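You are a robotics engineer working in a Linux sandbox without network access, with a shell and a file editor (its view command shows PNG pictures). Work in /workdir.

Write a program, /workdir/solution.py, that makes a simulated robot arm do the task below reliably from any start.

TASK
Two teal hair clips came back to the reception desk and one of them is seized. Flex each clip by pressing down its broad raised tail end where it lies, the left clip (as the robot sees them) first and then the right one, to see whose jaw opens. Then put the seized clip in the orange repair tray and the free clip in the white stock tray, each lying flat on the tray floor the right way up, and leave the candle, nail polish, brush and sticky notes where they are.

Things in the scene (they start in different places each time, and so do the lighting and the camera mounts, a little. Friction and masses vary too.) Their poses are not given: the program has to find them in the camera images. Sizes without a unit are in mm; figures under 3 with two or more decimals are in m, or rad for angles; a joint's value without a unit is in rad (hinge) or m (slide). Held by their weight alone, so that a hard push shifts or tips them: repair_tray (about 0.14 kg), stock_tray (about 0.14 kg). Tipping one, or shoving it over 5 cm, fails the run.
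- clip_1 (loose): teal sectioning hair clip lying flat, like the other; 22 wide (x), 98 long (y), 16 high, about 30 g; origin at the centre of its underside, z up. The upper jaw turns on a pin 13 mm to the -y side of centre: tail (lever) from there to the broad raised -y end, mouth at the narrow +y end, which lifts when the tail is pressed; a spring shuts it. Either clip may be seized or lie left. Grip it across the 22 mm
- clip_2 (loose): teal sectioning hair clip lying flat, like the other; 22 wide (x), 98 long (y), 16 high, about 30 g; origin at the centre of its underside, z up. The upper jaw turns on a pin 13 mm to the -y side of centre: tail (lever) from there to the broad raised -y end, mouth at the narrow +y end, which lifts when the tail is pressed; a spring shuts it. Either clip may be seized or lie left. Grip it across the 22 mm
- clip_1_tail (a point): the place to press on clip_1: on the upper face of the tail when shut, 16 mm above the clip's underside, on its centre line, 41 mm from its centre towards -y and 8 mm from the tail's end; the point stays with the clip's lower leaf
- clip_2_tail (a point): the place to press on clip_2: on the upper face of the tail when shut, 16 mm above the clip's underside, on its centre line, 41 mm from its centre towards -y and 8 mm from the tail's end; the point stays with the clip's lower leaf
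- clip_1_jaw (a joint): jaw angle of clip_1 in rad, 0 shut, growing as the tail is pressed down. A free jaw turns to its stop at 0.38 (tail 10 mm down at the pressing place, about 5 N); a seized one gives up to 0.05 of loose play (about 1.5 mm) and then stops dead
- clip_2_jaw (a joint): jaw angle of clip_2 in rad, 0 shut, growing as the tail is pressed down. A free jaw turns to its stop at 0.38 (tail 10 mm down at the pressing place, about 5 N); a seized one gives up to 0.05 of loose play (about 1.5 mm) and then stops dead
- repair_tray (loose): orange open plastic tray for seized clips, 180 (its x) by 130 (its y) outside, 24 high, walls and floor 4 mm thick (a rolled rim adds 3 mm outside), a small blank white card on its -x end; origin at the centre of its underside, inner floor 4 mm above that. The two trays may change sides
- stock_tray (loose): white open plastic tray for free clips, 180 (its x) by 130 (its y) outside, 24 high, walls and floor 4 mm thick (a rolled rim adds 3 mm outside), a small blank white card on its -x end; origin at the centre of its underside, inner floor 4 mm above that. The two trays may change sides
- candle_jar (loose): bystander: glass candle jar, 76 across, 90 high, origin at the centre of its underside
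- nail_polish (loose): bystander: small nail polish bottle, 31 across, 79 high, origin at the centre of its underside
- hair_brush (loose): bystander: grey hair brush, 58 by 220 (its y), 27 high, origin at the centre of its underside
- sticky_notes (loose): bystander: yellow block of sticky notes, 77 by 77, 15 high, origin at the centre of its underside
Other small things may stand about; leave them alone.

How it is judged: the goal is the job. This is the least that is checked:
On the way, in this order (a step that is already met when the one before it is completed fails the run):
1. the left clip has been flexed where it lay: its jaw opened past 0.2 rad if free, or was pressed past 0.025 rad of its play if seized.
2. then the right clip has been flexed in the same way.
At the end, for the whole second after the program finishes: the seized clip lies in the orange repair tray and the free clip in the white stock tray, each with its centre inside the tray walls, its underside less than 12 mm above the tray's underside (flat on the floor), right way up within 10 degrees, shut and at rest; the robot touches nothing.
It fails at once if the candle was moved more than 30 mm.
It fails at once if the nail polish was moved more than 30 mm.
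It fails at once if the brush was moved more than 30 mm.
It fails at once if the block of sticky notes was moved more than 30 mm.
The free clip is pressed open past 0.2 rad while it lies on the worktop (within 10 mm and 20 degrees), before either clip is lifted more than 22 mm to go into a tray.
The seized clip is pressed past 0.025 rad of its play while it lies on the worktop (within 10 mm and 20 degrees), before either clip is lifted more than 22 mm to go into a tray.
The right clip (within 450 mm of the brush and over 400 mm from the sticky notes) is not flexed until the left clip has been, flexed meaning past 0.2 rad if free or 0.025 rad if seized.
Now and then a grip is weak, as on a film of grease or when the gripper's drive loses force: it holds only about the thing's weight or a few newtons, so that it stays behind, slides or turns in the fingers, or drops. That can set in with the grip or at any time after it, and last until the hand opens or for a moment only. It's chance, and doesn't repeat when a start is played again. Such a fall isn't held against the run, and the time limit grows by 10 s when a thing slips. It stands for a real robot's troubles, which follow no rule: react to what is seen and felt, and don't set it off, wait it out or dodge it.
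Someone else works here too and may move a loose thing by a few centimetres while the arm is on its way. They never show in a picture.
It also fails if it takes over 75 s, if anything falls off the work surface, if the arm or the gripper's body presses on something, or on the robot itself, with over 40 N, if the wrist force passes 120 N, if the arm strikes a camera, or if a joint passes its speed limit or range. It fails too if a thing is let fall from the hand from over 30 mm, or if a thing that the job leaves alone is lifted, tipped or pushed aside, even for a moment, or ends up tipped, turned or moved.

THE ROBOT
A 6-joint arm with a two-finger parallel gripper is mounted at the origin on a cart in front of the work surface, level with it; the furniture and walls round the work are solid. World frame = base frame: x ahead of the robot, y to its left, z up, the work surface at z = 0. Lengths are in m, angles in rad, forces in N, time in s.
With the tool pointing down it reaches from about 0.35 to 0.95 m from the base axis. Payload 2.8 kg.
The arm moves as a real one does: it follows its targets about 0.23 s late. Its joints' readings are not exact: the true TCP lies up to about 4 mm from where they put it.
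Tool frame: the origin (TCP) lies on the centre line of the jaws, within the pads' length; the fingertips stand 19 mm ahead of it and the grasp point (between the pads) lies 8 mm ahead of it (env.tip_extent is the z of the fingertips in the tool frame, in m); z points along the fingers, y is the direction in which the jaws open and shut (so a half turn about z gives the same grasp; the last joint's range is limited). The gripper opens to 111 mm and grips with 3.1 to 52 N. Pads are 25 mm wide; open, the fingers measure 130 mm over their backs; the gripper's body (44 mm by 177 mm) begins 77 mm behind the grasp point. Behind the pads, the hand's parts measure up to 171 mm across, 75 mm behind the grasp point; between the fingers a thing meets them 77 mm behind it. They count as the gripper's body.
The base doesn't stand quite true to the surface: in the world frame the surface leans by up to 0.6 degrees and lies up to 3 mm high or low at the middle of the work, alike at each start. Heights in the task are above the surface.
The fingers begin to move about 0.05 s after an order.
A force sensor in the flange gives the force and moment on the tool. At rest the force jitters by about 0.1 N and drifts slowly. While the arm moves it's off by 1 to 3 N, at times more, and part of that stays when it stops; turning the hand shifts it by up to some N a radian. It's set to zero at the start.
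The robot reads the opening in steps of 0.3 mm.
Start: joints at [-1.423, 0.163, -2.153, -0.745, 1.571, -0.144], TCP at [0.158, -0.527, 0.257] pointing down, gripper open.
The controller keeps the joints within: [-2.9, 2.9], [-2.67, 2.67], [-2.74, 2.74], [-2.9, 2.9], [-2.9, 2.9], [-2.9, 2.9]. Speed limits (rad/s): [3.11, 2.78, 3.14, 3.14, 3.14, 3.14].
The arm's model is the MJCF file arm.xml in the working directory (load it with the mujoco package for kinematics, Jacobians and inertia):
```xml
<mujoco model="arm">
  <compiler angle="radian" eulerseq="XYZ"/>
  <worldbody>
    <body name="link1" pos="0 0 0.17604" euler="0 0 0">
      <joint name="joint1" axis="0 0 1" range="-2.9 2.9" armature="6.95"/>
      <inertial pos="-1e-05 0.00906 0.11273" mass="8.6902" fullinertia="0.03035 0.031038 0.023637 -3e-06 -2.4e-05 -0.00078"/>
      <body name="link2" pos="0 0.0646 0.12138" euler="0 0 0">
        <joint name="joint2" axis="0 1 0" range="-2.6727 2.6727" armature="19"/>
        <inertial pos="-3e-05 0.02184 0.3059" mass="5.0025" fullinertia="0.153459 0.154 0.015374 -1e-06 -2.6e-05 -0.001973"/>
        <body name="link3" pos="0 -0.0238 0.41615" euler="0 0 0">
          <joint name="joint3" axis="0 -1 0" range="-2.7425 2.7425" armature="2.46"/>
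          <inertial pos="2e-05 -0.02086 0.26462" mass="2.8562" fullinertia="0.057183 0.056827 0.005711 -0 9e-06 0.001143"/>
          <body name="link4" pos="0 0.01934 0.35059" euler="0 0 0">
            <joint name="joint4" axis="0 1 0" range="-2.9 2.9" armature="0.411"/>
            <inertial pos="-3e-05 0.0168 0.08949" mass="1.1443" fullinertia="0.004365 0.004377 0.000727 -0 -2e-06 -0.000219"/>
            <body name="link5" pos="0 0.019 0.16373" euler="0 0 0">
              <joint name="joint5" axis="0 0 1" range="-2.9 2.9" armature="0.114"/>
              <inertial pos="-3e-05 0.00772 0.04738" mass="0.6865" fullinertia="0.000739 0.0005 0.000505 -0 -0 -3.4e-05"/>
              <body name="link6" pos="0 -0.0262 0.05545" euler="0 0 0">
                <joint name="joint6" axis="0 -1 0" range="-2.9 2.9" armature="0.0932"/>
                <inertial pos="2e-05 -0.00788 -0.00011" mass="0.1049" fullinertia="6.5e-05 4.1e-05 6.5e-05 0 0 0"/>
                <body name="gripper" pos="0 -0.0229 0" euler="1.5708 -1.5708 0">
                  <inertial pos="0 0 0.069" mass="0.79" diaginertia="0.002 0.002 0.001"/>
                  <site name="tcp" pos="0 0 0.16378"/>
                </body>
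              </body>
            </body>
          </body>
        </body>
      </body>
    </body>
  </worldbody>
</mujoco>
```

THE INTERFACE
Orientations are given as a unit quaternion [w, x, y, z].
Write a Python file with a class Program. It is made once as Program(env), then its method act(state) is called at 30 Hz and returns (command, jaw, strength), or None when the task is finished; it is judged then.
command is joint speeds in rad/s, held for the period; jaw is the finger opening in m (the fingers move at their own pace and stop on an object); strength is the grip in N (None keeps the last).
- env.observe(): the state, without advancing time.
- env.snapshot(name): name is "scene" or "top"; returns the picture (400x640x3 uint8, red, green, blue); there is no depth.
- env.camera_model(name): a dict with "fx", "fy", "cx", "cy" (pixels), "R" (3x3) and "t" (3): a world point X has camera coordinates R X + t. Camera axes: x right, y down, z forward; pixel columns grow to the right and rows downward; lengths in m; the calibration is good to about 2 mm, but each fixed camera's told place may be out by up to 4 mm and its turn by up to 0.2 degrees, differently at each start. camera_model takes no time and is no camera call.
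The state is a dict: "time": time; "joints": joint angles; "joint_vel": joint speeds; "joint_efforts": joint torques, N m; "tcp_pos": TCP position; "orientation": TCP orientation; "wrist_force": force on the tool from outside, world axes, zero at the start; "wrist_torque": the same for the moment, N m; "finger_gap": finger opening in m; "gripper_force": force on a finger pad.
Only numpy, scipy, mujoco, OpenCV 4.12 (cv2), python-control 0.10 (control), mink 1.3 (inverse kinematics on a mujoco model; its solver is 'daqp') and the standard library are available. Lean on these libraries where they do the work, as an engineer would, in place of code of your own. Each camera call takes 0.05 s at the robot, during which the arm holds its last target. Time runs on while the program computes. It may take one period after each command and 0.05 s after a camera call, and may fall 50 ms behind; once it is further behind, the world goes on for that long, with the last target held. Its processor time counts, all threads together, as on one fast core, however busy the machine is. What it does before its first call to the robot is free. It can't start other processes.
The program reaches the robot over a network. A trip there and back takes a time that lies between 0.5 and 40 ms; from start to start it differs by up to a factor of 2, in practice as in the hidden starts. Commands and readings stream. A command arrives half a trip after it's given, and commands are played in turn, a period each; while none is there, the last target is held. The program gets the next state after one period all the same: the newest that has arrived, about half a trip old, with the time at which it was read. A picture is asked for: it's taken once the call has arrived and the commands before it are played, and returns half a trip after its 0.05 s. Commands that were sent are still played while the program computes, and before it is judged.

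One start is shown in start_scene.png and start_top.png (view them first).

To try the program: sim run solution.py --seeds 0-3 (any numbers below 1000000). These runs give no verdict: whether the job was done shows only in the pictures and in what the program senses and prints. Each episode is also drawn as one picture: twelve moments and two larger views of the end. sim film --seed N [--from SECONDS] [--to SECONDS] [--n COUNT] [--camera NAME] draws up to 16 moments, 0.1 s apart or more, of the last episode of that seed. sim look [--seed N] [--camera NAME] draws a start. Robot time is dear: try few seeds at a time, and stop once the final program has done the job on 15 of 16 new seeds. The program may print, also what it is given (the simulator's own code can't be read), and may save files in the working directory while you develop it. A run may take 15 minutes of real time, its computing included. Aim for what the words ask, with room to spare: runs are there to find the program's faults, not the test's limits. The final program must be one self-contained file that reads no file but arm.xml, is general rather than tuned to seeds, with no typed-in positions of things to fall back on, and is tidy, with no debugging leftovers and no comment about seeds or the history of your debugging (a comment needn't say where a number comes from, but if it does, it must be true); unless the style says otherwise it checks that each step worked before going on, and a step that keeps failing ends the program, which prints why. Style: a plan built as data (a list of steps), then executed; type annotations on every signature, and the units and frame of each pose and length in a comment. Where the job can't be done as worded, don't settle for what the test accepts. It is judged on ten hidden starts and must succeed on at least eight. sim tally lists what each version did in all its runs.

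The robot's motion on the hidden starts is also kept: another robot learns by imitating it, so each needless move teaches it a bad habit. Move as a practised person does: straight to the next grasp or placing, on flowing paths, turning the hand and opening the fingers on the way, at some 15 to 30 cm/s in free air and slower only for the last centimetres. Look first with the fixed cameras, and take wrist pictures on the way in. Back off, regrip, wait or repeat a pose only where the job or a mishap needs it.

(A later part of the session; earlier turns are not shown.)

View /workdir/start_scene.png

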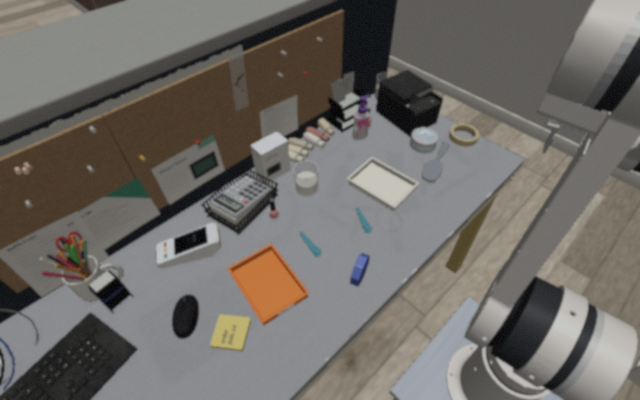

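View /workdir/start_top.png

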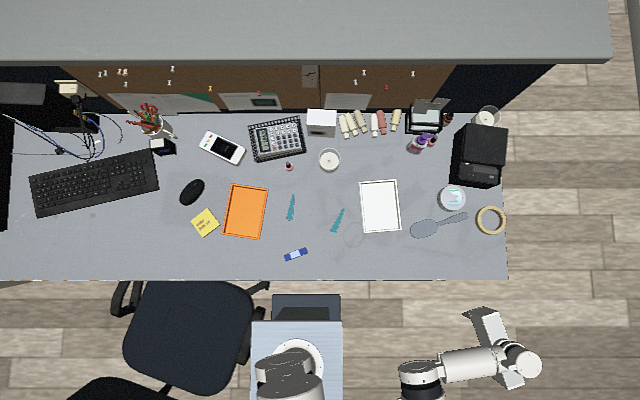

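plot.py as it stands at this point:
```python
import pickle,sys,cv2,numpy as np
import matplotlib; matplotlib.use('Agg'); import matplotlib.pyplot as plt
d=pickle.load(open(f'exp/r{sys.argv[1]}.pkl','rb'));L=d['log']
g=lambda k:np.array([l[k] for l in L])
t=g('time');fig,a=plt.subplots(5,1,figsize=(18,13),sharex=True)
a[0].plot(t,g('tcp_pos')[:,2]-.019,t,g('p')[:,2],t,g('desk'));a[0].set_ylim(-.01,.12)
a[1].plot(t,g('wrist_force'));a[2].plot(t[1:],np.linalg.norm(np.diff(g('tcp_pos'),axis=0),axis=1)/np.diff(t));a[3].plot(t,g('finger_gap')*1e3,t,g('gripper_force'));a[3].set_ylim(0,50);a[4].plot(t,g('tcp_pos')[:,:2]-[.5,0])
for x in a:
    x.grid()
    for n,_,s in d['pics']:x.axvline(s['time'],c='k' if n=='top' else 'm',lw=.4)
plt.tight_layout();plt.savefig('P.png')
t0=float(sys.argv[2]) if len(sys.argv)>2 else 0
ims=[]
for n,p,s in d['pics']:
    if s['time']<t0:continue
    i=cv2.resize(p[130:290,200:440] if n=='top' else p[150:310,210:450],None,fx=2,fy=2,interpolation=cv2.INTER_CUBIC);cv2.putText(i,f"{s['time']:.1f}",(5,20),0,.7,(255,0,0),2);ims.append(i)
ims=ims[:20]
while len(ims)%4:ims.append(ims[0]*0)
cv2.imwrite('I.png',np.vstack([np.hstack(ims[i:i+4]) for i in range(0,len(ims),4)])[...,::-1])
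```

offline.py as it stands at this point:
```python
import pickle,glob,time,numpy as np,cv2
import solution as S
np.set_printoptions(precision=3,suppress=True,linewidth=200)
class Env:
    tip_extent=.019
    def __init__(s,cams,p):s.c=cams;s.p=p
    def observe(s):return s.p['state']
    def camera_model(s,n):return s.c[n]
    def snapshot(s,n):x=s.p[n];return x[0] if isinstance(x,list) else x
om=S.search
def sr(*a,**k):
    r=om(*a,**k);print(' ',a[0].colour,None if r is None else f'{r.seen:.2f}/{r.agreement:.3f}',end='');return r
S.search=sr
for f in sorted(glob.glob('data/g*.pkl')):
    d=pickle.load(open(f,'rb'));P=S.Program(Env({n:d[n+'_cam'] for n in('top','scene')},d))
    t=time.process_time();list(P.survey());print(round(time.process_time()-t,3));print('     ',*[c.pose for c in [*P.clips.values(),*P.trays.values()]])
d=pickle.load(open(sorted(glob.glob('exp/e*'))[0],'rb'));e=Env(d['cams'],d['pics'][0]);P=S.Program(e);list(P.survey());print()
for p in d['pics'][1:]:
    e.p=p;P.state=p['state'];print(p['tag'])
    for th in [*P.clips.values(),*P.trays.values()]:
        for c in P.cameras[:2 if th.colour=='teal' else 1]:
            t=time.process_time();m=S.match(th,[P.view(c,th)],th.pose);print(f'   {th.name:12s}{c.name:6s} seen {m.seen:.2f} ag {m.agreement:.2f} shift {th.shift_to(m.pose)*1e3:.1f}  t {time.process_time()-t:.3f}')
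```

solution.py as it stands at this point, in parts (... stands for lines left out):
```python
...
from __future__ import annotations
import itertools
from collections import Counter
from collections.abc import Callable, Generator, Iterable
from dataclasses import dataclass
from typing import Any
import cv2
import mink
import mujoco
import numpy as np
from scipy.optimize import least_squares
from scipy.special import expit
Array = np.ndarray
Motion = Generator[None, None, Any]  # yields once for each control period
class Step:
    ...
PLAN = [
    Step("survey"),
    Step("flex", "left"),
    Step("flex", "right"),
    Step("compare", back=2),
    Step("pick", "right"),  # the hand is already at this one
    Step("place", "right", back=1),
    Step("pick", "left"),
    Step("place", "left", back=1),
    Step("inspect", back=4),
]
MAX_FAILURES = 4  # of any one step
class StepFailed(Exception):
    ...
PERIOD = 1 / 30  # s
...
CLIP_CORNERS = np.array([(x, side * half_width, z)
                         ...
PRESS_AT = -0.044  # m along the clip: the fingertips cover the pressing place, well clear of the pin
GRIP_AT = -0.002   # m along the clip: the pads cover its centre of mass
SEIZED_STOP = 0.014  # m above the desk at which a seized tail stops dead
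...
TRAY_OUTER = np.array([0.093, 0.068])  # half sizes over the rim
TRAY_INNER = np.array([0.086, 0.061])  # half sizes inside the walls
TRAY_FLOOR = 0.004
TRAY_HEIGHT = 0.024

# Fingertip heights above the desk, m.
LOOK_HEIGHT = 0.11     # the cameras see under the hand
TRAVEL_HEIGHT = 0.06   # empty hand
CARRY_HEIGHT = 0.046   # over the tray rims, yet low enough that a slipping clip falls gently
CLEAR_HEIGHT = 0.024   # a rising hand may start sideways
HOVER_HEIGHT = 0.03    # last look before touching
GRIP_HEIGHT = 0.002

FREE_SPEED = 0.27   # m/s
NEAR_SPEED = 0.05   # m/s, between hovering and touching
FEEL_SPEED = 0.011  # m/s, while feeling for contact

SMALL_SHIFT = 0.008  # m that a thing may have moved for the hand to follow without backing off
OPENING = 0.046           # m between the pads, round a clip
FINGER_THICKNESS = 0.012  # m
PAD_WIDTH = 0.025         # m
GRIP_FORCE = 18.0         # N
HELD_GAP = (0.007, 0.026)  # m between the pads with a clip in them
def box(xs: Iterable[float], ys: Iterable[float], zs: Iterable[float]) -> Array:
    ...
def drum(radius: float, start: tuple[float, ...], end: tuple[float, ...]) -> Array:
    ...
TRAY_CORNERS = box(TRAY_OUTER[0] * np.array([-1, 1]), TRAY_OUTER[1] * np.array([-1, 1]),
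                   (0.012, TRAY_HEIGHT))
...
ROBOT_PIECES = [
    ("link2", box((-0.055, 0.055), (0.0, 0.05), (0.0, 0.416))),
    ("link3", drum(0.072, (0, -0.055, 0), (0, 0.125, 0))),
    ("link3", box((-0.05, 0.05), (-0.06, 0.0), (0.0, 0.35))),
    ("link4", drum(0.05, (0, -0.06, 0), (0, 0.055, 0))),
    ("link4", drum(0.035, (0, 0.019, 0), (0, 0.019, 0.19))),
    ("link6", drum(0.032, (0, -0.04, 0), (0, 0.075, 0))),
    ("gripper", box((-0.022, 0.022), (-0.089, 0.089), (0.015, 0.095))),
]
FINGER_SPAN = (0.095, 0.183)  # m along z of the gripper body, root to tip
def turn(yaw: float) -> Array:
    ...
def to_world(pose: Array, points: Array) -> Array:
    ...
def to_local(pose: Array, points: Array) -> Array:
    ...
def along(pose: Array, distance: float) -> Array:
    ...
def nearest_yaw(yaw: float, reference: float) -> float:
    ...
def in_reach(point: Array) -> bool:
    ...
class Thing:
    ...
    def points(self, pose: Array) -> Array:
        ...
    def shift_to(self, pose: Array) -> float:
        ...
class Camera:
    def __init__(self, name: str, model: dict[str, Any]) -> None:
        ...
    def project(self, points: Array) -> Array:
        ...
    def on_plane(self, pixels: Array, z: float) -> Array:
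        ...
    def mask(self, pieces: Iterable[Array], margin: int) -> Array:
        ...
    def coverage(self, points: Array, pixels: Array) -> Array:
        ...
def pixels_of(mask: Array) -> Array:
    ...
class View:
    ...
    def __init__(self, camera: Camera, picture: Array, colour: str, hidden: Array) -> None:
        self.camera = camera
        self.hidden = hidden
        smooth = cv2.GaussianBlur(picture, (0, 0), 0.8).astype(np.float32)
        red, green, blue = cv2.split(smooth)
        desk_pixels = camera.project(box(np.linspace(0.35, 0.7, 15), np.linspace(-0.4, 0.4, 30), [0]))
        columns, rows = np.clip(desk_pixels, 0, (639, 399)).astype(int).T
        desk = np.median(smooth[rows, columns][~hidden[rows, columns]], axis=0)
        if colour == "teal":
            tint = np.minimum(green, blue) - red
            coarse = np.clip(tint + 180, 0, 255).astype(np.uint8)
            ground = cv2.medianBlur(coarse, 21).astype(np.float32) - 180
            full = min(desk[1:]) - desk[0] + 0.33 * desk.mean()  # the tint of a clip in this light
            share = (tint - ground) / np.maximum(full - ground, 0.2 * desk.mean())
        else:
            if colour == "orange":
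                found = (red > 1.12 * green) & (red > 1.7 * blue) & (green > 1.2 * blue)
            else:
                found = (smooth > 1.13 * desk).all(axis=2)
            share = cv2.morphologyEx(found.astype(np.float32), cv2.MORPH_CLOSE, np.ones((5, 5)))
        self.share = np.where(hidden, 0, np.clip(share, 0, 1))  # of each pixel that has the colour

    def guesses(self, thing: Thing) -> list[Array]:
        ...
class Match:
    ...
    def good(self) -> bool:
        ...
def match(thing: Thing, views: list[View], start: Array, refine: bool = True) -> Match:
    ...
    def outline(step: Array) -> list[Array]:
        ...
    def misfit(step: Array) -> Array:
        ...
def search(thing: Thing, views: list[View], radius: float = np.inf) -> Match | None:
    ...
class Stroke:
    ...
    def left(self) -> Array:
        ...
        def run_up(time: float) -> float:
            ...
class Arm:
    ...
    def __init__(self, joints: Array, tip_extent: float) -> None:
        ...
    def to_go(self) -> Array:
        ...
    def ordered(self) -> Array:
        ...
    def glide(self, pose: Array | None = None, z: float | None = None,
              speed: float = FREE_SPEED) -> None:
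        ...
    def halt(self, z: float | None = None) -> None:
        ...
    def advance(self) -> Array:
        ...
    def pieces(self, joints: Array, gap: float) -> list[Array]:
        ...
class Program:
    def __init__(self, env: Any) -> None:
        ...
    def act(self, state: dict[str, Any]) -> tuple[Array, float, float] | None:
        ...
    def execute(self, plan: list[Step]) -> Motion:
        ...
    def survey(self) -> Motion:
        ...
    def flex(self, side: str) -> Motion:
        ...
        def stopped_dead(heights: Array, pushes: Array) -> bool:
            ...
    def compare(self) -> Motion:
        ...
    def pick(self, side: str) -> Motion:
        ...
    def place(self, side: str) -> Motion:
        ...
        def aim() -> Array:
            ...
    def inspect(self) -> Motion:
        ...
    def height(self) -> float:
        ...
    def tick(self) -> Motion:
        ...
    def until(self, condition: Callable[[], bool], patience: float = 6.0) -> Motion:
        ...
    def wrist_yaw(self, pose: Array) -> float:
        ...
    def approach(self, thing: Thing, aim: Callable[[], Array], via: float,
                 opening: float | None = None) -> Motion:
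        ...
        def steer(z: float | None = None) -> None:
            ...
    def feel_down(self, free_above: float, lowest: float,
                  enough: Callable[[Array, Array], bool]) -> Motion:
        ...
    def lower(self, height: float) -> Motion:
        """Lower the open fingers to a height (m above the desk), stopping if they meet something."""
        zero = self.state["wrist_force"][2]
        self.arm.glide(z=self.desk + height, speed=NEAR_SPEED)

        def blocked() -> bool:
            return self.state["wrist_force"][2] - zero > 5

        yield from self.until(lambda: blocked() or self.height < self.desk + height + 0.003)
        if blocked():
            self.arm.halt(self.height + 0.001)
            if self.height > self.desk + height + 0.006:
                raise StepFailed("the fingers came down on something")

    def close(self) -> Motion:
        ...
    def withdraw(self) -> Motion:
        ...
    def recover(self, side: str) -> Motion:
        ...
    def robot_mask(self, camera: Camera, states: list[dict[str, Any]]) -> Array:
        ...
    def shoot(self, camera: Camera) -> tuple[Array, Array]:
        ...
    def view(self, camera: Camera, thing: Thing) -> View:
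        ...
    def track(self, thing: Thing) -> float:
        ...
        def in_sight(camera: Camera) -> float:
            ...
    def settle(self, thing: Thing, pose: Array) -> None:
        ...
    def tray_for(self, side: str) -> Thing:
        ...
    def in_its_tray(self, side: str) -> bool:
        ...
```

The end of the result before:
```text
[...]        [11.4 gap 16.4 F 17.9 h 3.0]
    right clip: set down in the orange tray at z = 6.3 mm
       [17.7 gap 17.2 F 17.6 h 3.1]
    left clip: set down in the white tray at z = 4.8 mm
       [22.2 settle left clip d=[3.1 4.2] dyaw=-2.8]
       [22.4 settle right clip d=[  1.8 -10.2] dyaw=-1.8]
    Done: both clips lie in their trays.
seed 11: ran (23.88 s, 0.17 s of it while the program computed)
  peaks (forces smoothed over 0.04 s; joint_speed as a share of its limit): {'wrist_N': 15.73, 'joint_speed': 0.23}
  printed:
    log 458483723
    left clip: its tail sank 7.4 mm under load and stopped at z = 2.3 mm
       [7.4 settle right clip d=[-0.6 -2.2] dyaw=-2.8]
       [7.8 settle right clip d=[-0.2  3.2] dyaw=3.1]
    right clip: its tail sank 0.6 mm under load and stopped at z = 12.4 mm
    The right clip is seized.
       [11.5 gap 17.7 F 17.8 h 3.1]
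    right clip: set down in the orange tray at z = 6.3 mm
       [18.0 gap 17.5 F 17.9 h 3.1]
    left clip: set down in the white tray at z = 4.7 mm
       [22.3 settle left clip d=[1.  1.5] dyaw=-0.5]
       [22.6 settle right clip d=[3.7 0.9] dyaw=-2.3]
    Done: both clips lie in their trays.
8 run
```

```bash
cd /workdir; cat > chk.py <<'E'
import pickle,sys,cv2,numpy as np,solution as S
rows=[]
for i in sys.argv[1:]:
    d=pickle.load(open(f'exp/r{i}.pkl','rb'));r=[]
    for n,p,s in d['pics'][-2:]:
        c=S.Camera(n,d['cams'][n]);v=S.View(c,p,'teal',np.zeros((400,640),bool))
        sl=np.s_[150:270,210:430] if n=='top' else np.s_[150:330,210:430]
        a=np.vstack([p[sl],np.dstack([(v.share[sl]*255).astype('u1')]*3)]);r.append(cv2.resize(a,None,fx=3,fy=3,interpolation=cv2.INTER_NEAREST))
    rows.append(np.vstack(r))
cv2.imwrite('C.png',np.hstack(rows)[...,::-1])
E
python chk.py 974306355 967117040 295199565
```

View /workdir/C.png

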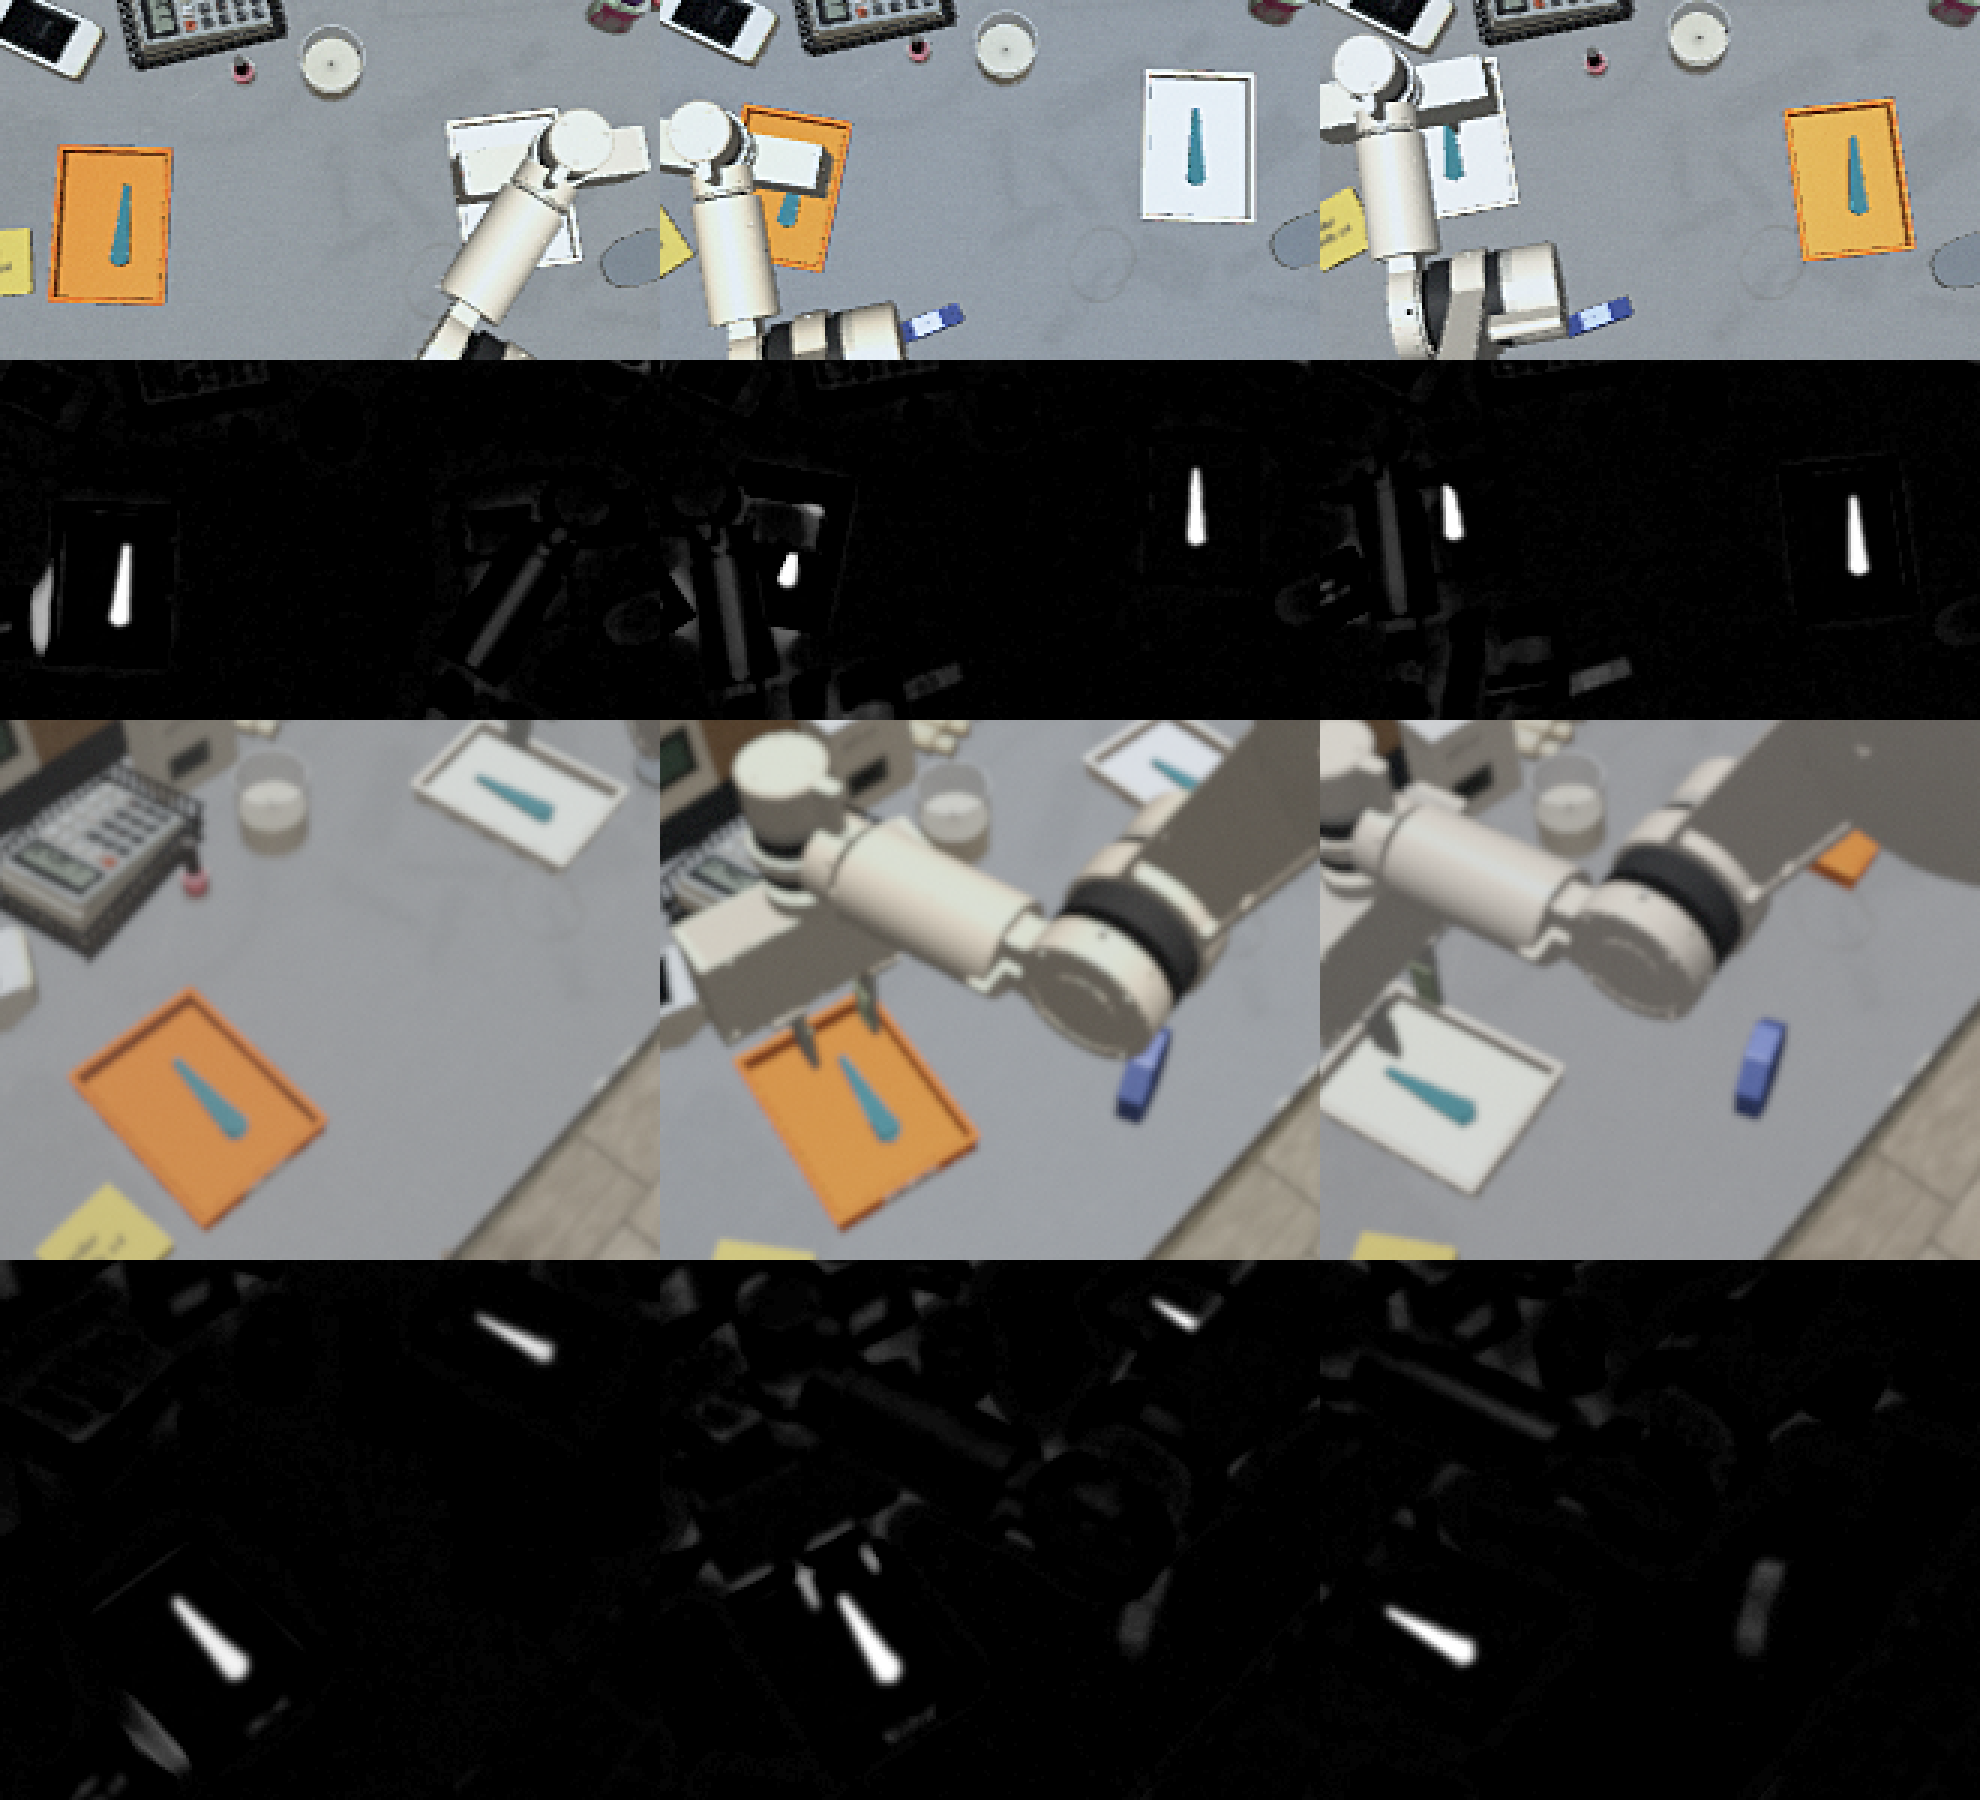

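```bash
cd /workdir; python plot.py 967117040; sim film --seed 5 --from 19.6 --to 21.8 --n 12 --camera scene; cat > rel.py <<'E'
import pickle,sys,numpy as np
np.set_printoptions(precision=2,suppress=True,linewidth=200)
L=pickle.load(open(f'exp/r{sys.argv[1]}.pkl','rb'))['log']
for l in L:
    if float(sys.argv[2])<l['time']<float(sys.argv[3]):print(f"{l['time']:.2f}",l['p']*1e3,(l['tcp_pos']-[0,0,.019])*1e3,l['wrist_force'],l['wrist_torque'],round(l['finger_gap']*1e3,1),round(l['gripper_force'],2))
E
python rel.py 967117040 20.2 21.7
```

```text
picture: /workdir/pics/part_0_5.png
20.21 [ 550.55  180.02    4.   -197.12] [551.24 180.14   7.75] [-1.95 -2.66  0.2 ] [-0.14  0.13  0.12] 17.0 17.84
20.24 [ 550.55  180.02    3.63 -197.12] [551.21 180.14   7.32] [-2.32 -2.66 -0.31] [-0.15  0.13  0.12] 17.0 17.84
20.27 [ 550.55  180.02    3.27 -197.12] [551.18 180.14   6.89] [-1.83 -2.54  0.03] [-0.16  0.13  0.12] 17.0 17.84
20.31 [ 550.55  180.02    2.9  -197.12] [551.16 180.13   6.47] [-2.19 -2.59  0.09] [-0.15  0.14  0.12] 17.0 17.84
20.34 [ 550.55  180.02    2.53 -197.12] [551.15 180.13   6.06] [-1.88 -2.82  0.01] [-0.15  0.15  0.13] 17.0 17.84
20.38 [ 550.55  180.02    2.17 -197.12] [551.13 180.13   5.66] [-2.14 -2.48  0.23] [-0.16  0.14  0.12] 17.0 17.84
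20.41 [ 550.55  180.02    1.8  -197.12] [551.13 180.13   5.28] [-2.12 -2.71 -0.25] [-0.16  0.13  0.12] 17.0 17.84
20.44 [ 550.55  180.02    1.43 -197.12] [551.13 180.13   4.9 ] [-1.95 -2.82 -0.03] [-0.17  0.12  0.12] 17.0 17.84
20.48 [ 550.55  180.02    1.07 -197.12] [551.12 180.13   4.52] [-1.94 -2.63  0.21] [-0.16  0.12  0.12] 17.0 17.84
20.51 [ 550.55  180.02    0.7  -197.12] [551.12 180.13   4.15] [-1.78 -2.7  -0.23] [-0.15  0.11  0.11] 17.0 17.84
20.54 [ 550.55  180.02    3.91 -197.12] [551.23 180.15   3.91] [-4.21 -3.43  8.26] [-0.27  0.68  0.11] 17.0 18.24
20.57 [ 550.55  180.02    3.91 -197.12] [551.56 180.22   3.89] [-4.22 -3.19  9.41] [-0.28  0.75  0.1 ] 17.0 18.29
20.61 [ 550.55  180.02    3.91 -197.12] [551.84 180.3    3.86] [-5.19 -2.6  12.06] [-0.21  0.95  0.14] 17.0 8.94
20.64 [ 550.55  180.02    3.91 -197.12] [551.9  180.36   3.61] [-1.74 -1.05  6.27] [0.17 0.1  0.14] 18.8 2.83
20.68 [ 550.55  180.02    3.91 -197.12] [551.97 180.43   3.52] [-1.59 -0.61  7.21] [0.26 0.06 0.13] 21.9 3.66
20.71 [ 550.55  180.02    3.91 -197.12] [552.03 180.48   3.56] [-1.87 -0.79  6.64] [0.18 0.04 0.13] 25.3 3.42
20.74 [ 550.55  180.02    3.95 -197.12] [552.03 180.51   3.56] [-1.42 -1.06  7.16] [0.18 0.04 0.13] 29.2 3.42
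20.77 [ 550.55  180.02    4.22 -197.12] [552.02 180.53   3.57] [-1.33 -0.77  7.52] [0.18 0.04 0.13] 33.1 3.47
20.81 [ 550.55  180.02    4.92 -197.12] [552.02 180.54   3.56] [-1.61 -0.79  7.16] [0.14 0.04 0.14] 37.1 3.39
20.84 [ 550.55  180.02    6.21 -197.12] [552.02 180.54   3.57] [-1.26 -0.63  7.2 ] [0.15 0.05 0.13] 41.2 3.42
20.88 [ 550.55  180.02    8.21 -197.12] [552.02 180.55   3.57] [-1.47 -0.76  7.3 ] [0.14 0.04 0.13] 43.6 3.45
20.91 [ 550.55  180.02   11.   -197.12] [552.02 180.55   3.57] [-1.68 -0.77  7.68] [0.14 0.05 0.13] 44.9 3.46
20.94 [ 550.55  180.02   14.63 -197.12] [552.02 180.55   3.57] [-1.49 -0.48  7.57] [0.14 0.04 0.13] 45.4 3.47
20.98 [ 550.55  180.02   19.11 -197.12] [552.02 180.55   3.57] [-1.76 -0.56  7.49] [0.14 0.05 0.13] 45.7 3.47
21.01 [ 550.55  180.02   24.41 -197.12] [552.03 180.54   3.65] [-1.8  -1.64  4.28] [0.03 0.1  0.13] 45.9 2.42
21.04 [ 550.55  180.02   30.47 -197.12] [552.17 180.53   4.11] [-1.82 -3.18  0.72] [-0.16  0.11  0.12] 45.9 0.05
21.07 [ 550.55  180.02   37.18 -197.12] [551.99 180.5    4.69] [-1.72 -3.3  -0.65] [-0.19  0.1   0.11] 45.9 0.0
21.11 [ 550.55  180.02   44.41 -197.12] [551.82 180.47   5.9 ] [-1.87 -2.72 -0.55] [-0.17  0.13  0.11] 45.9 0.0
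21.14 [ 550.55  180.02   51.97 -197.12] [552.01 180.5    8.24] [-1.73 -3.13 -0.65] [-0.19  0.11  0.11] 45.9 0.0
21.18 [ 550.55  180.02   59.64 -197.12] [552.51 180.59  11.8 ] [-1.09 -2.98  0.34] [-0.18  0.08  0.11] 45.9 0.0
21.21 [ 550.55  180.02   67.2  -197.12] [552.9  180.66  16.28] [-1.45 -2.93 -0.5 ] [-0.18  0.09  0.12] 45.9 0.0
21.24 [ 550.55  180.02   74.43 -197.12] [553.27 180.73  21.51] [-0.88 -2.37  0.04] [-0.17  0.1   0.11] 45.9 0.0
21.27 [ 550.55  180.02   81.14 -197.12] [553.63 180.8   27.3 ] [-1.67 -2.86  0.35] [-0.18  0.11  0.12] 45.9 0.0
21.31 [ 550.55  180.02   87.2  -197.12] [553.96 180.85  33.54] [-1.07 -1.93 -0.24] [-0.17  0.1   0.1 ] 45.9 0.0
21.34 [ 550.55  180.02   92.5  -197.12] [554.28 180.91  40.16] [-1.06 -1.93  0.82] [-0.17  0.13  0.12] 45.9 0.0
21.38 [ 550.55  180.02   96.98 -197.12] [554.6  180.97  47.09] [-1.05 -1.55  0.24] [-0.17  0.1   0.11] 45.9 0.0
21.41 [ 550.55  180.02  100.61 -197.12] [554.94 181.03  54.22] [-1.42 -2.24  0.73] [-0.16  0.13  0.12] 45.9 0.0
21.44 [ 550.55  180.02  103.4  -197.12] [555.29 181.1   61.42] [-1.25 -3.3  -0.85] [-0.18  0.08  0.1 ] 45.9 0.0
21.48 [ 550.55  180.02  105.4  -197.12] [555.62 181.16  68.53] [-1.42 -2.96 -0.09] [-0.17  0.1   0.11] 45.9 0.0
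21.51 [ 550.55  180.02  106.69 -197.12] [555.79 181.19  75.29] [-2.38 -2.83 -0.66] [-0.19  0.1   0.12] 45.9 0.0
21.54 [ 550.55  180.02  107.39 -197.12] [555.81 181.19  81.57] [-2.23 -2.62  0.04] [-0.18  0.13  0.12] 45.9 0.0
21.57 [ 550.55  180.02  107.66 -197.12] [555.72 181.18  87.25] [-2.48 -2.05  1.02] [-0.18  0.13  0.12] 45.9 0.0
21.61 [ 550.55  180.02  107.7  -197.12] [555.53 181.15  92.23] [-2.48 -2.96  0.69] [-0.18  0.11  0.11] 45.9 0.0
21.64 [ 550.55  180.02  107.7  -197.12] [555.29 181.1   96.47] [-2.45 -2.84  0.5 ] [-0.19  0.12  0.12] 45.9 0.0
21.68 [ 550.55  180.02  107.7  -197.12] [555.   181.05  99.93] [-1.9  -2.34  0.62] [-0.17  0.11  0.11] 45.9 0.0
```

View /workdir/pics/part_0_5.png

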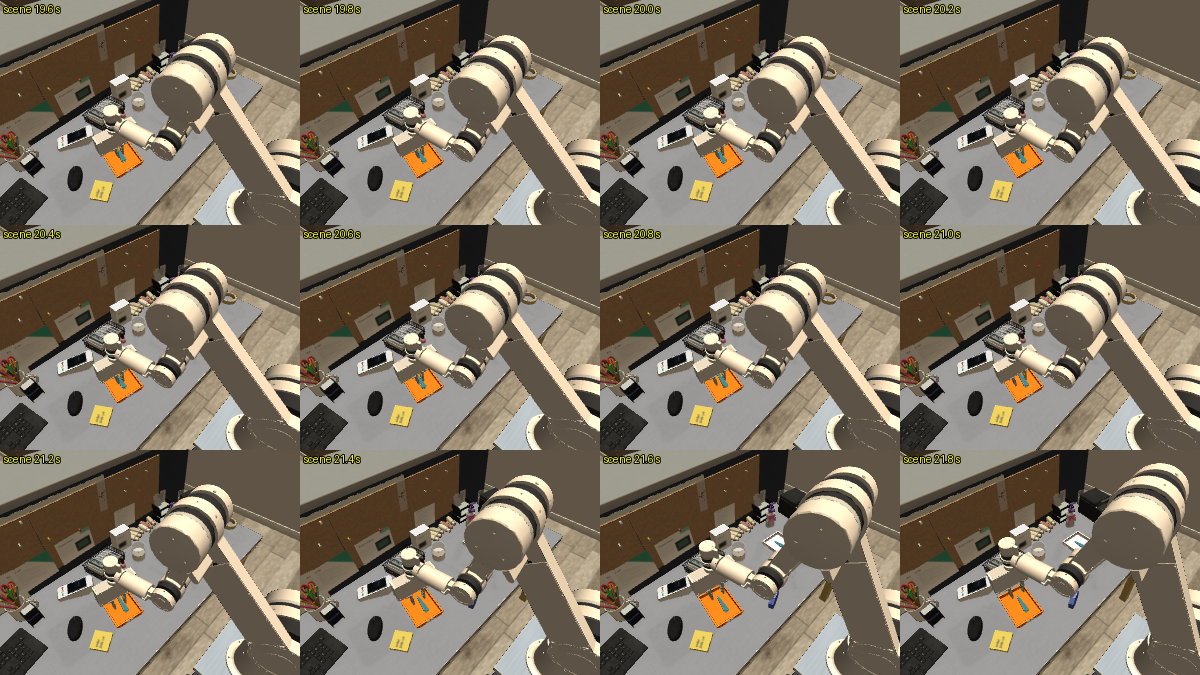

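```bash
cd /workdir; python - <<'E'
s=open('solution.py').read()
def rep(a,b):
    global s
    assert s.count(a)==1,a
    s=s.replace(a,b)
rep('GRIP_HEIGHT = 0.002','GRIP_HEIGHT = 0.0008')
rep('self.height < self.desk + height + 0.003)','self.height < self.desk + height + 0.0025)')
rep('''0.2 * desk.mean())
''','''0.2 * desk.mean())
            share *= cv2.dilate((tint > full - 0.2 * desk.mean()).astype(np.uint8), np.ones((7, 7)))
''')
open('solution.py','w').write(s)
E
OMP_NUM_THREADS=1 python offline.py | head -24 | grep orange; cat solution.py devtail.py > dev.py; sim run dev.py --seeds 5,9,12,13 | grep -v drawn
```

```text
  orange 1.00/0.989  white 1.00/0.978  teal 1.00/0.974  teal 1.00/0.972  teal 1.00/0.998  teal 1.01/0.9970.161
  orange 1.00/0.989  white 1.00/0.987  teal 1.00/0.970  teal 1.00/0.973  teal 1.01/0.997  teal 1.00/0.9950.163
  orange 1.00/0.989  white 1.00/0.988  teal 1.00/0.985  teal 1.00/0.981  teal 1.00/0.997  teal 0.99/0.9950.162
  orange 1.00/0.989  white 0.98/0.983  teal 1.00/0.969  teal 1.00/0.963  teal 0.98/0.996  teal 1.00/0.9950.211
  orange 1.00/0.987  white 1.00/0.988  teal 1.00/0.988  teal 1.00/0.987  teal 1.01/0.995  teal 1.01/0.9940.188
  orange 0.98/0.991  white 1.00/0.989  teal 1.00/0.988  teal 1.00/0.988  teal 1.00/0.982  teal 1.00/0.9790.211
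  orange 1.00/0.988  white 1.00/0.977  teal 0.99/0.984  teal 1.00/0.986  teal 0.99/0.991  teal 0.99/0.9880.156
  orange 1.00/0.989  white 1.00/0.989  teal 1.00/0.986  teal 1.00/0.984  teal 0.97/0.987  teal 0.99/0.9840.166
  orange 1.00/0.988  white 1.00/0.988  teal 1.00/0.986  teal 1.00/0.986  teal 0.98/0.996  teal 1.01/0.9950.189
  orange 1.00/0.988  white 1.00/0.988  teal 1.00/0.992  teal 1.00/0.994  teal 0.99/0.986  teal 0.96/0.9860.193
  orange 1.00/0.989  white 1.00/0.987  teal 1.00/0.977  teal 1.00/0.973  teal 0.99/0.992  teal 1.00/0.9880.192
  orange 1.00/0.988  white 1.00/0.980  teal 1.00/0.987  teal 1.00/0.982  teal 0.99/0.995  teal 0.98/0.9950.182
seed 5: ran (23.62 s, 0.19 s of it while the program computed)
  peaks (forces smoothed over 0.04 s; joint_speed as a share of its limit): {'wrist_N': 17.5, 'joint_speed': 0.37}
  printed:
    log 62684444
    left clip: its tail sank 0.6 mm under load and stopped at z = 11.7 mm
    right clip: its tail sank 6.3 mm under load and stopped at z = 5.1 mm
    The left clip is seized.
       [11.0 gap 19.3 F 21.9 h 2.0]
    right clip: set down in the white tray at z = 4.8 mm
       [17.7 gap 16.7 F 25.4 h 2.5]
    left clip: set down in the orange tray at z = 3.9 mm
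       [22.1 settle left clip d=[-1.   3.2] dyaw=1.0]
       [22.3 settle right clip d=[  2.5 -10.3] dyaw=0.4]
    Done: both clips lie in their trays.
seed 9: ran (23.94 s, 0.25 s of it while the program computed)
  peaks (forces smoothed over 0.04 s; joint_speed as a share of its limit): {'wrist_N': 16.31, 'joint_speed': 0.42}; upsets: ['clip_1 was moved 22 mm at 2.7 s']
  printed:
    log 998271238
    3.1 s: the left clip has moved by 22 mm
       [3.1 settle left clip d=[-20.   -9.9] dyaw=-0.1]
    left clip: its tail sank 6.4 mm under load and stopped at z = 3.9 mm
    right clip: its tail sank 0.5 mm under load and stopped at z = 12.5 mm
    The right clip is seized.
       [11.5 gap 17.2 F 17.7 h 2.3]
    right clip: set down in the orange tray at z = 5.6 mm
       [16.0 settle left clip d=[ 4.4 -0.4] dyaw=0.1]
       [17.8 gap 16.4 F 16.9 h 1.9]
    left clip: set down in the white tray at z = 3.6 mm
       [22.4 settle left clip d=[-0.2  4.6] dyaw=0.1]
       [22.6 settle right clip d=[4.5 9.8] dyaw=-0.3]
    Done: both clips lie in their trays.
seed 12: ran (24.54 s, 0.21 s of it while the program computed)
  peaks (forces smoothed over 0.04 s; joint_speed as a share of its limit): {'wrist_N': 17.13, 'joint_speed': 0.53}
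  printed:
    log 581820475
    left clip: its tail sank 7.3 mm under load and stopped at z = 3.5 mm
    right clip: its tail sank 0.5 mm under load and stopped at z = 12.5 mm
    The right clip is seized.
       [11.4 gap 17.0 F 15.6 h 2.2]
    right clip: set down in the orange tray at z = 3.6 mm
       [18.3 gap 17.2 F 17.3 h 1.9]
    left clip: set down in the white tray at z = 5.8 mm
       [23.0 settle left clip d=[6.7 1.3] dyaw=-1.1]
       [23.2 settle right clip d=[-2.1  3.3] dyaw=0.5]
    Done: both clips lie in their trays.
seed 13: ran (23.83 s, 0.24 s of it while the program computed)
  peaks (forces smoothed over 0.04 s; joint_speed as a share of its limit): {'wrist_N': 19.99, 'joint_speed': 0.24}; upsets: ['clip_1 was moved 32 mm at 2.3 s']
  printed:
    log 583067396
    3.0 s: the left clip has moved by 33 mm
       [3.0 settle left clip d=[-28.3 -17.1] dyaw=-0.4]
    left clip: its tail sank 5.8 mm under load and stopped at z = 5.0 mm
    right clip: its tail sank 0.7 mm under load and stopped at z = 12.3 mm
    The right clip is seized.
       [11.4 gap 16.2 F 22.9 h 2.6]
    right clip: set down in the orange tray at z = 6.1 mm
       [15.9 settle left clip d=[ 3.4 -0.5] dyaw=0.1]
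       [17.6 gap 16.2 F 16.1 h 2.2]
    left clip: set down in the white tray at z = 3.6 mm
       [22.3 settle left clip d=[-0.8  3.2] dyaw=0.6]
       [22.5 settle right clip d=[2.5 2. ] dyaw=0.8]
    Done: both clips lie in their trays.
4 run
```

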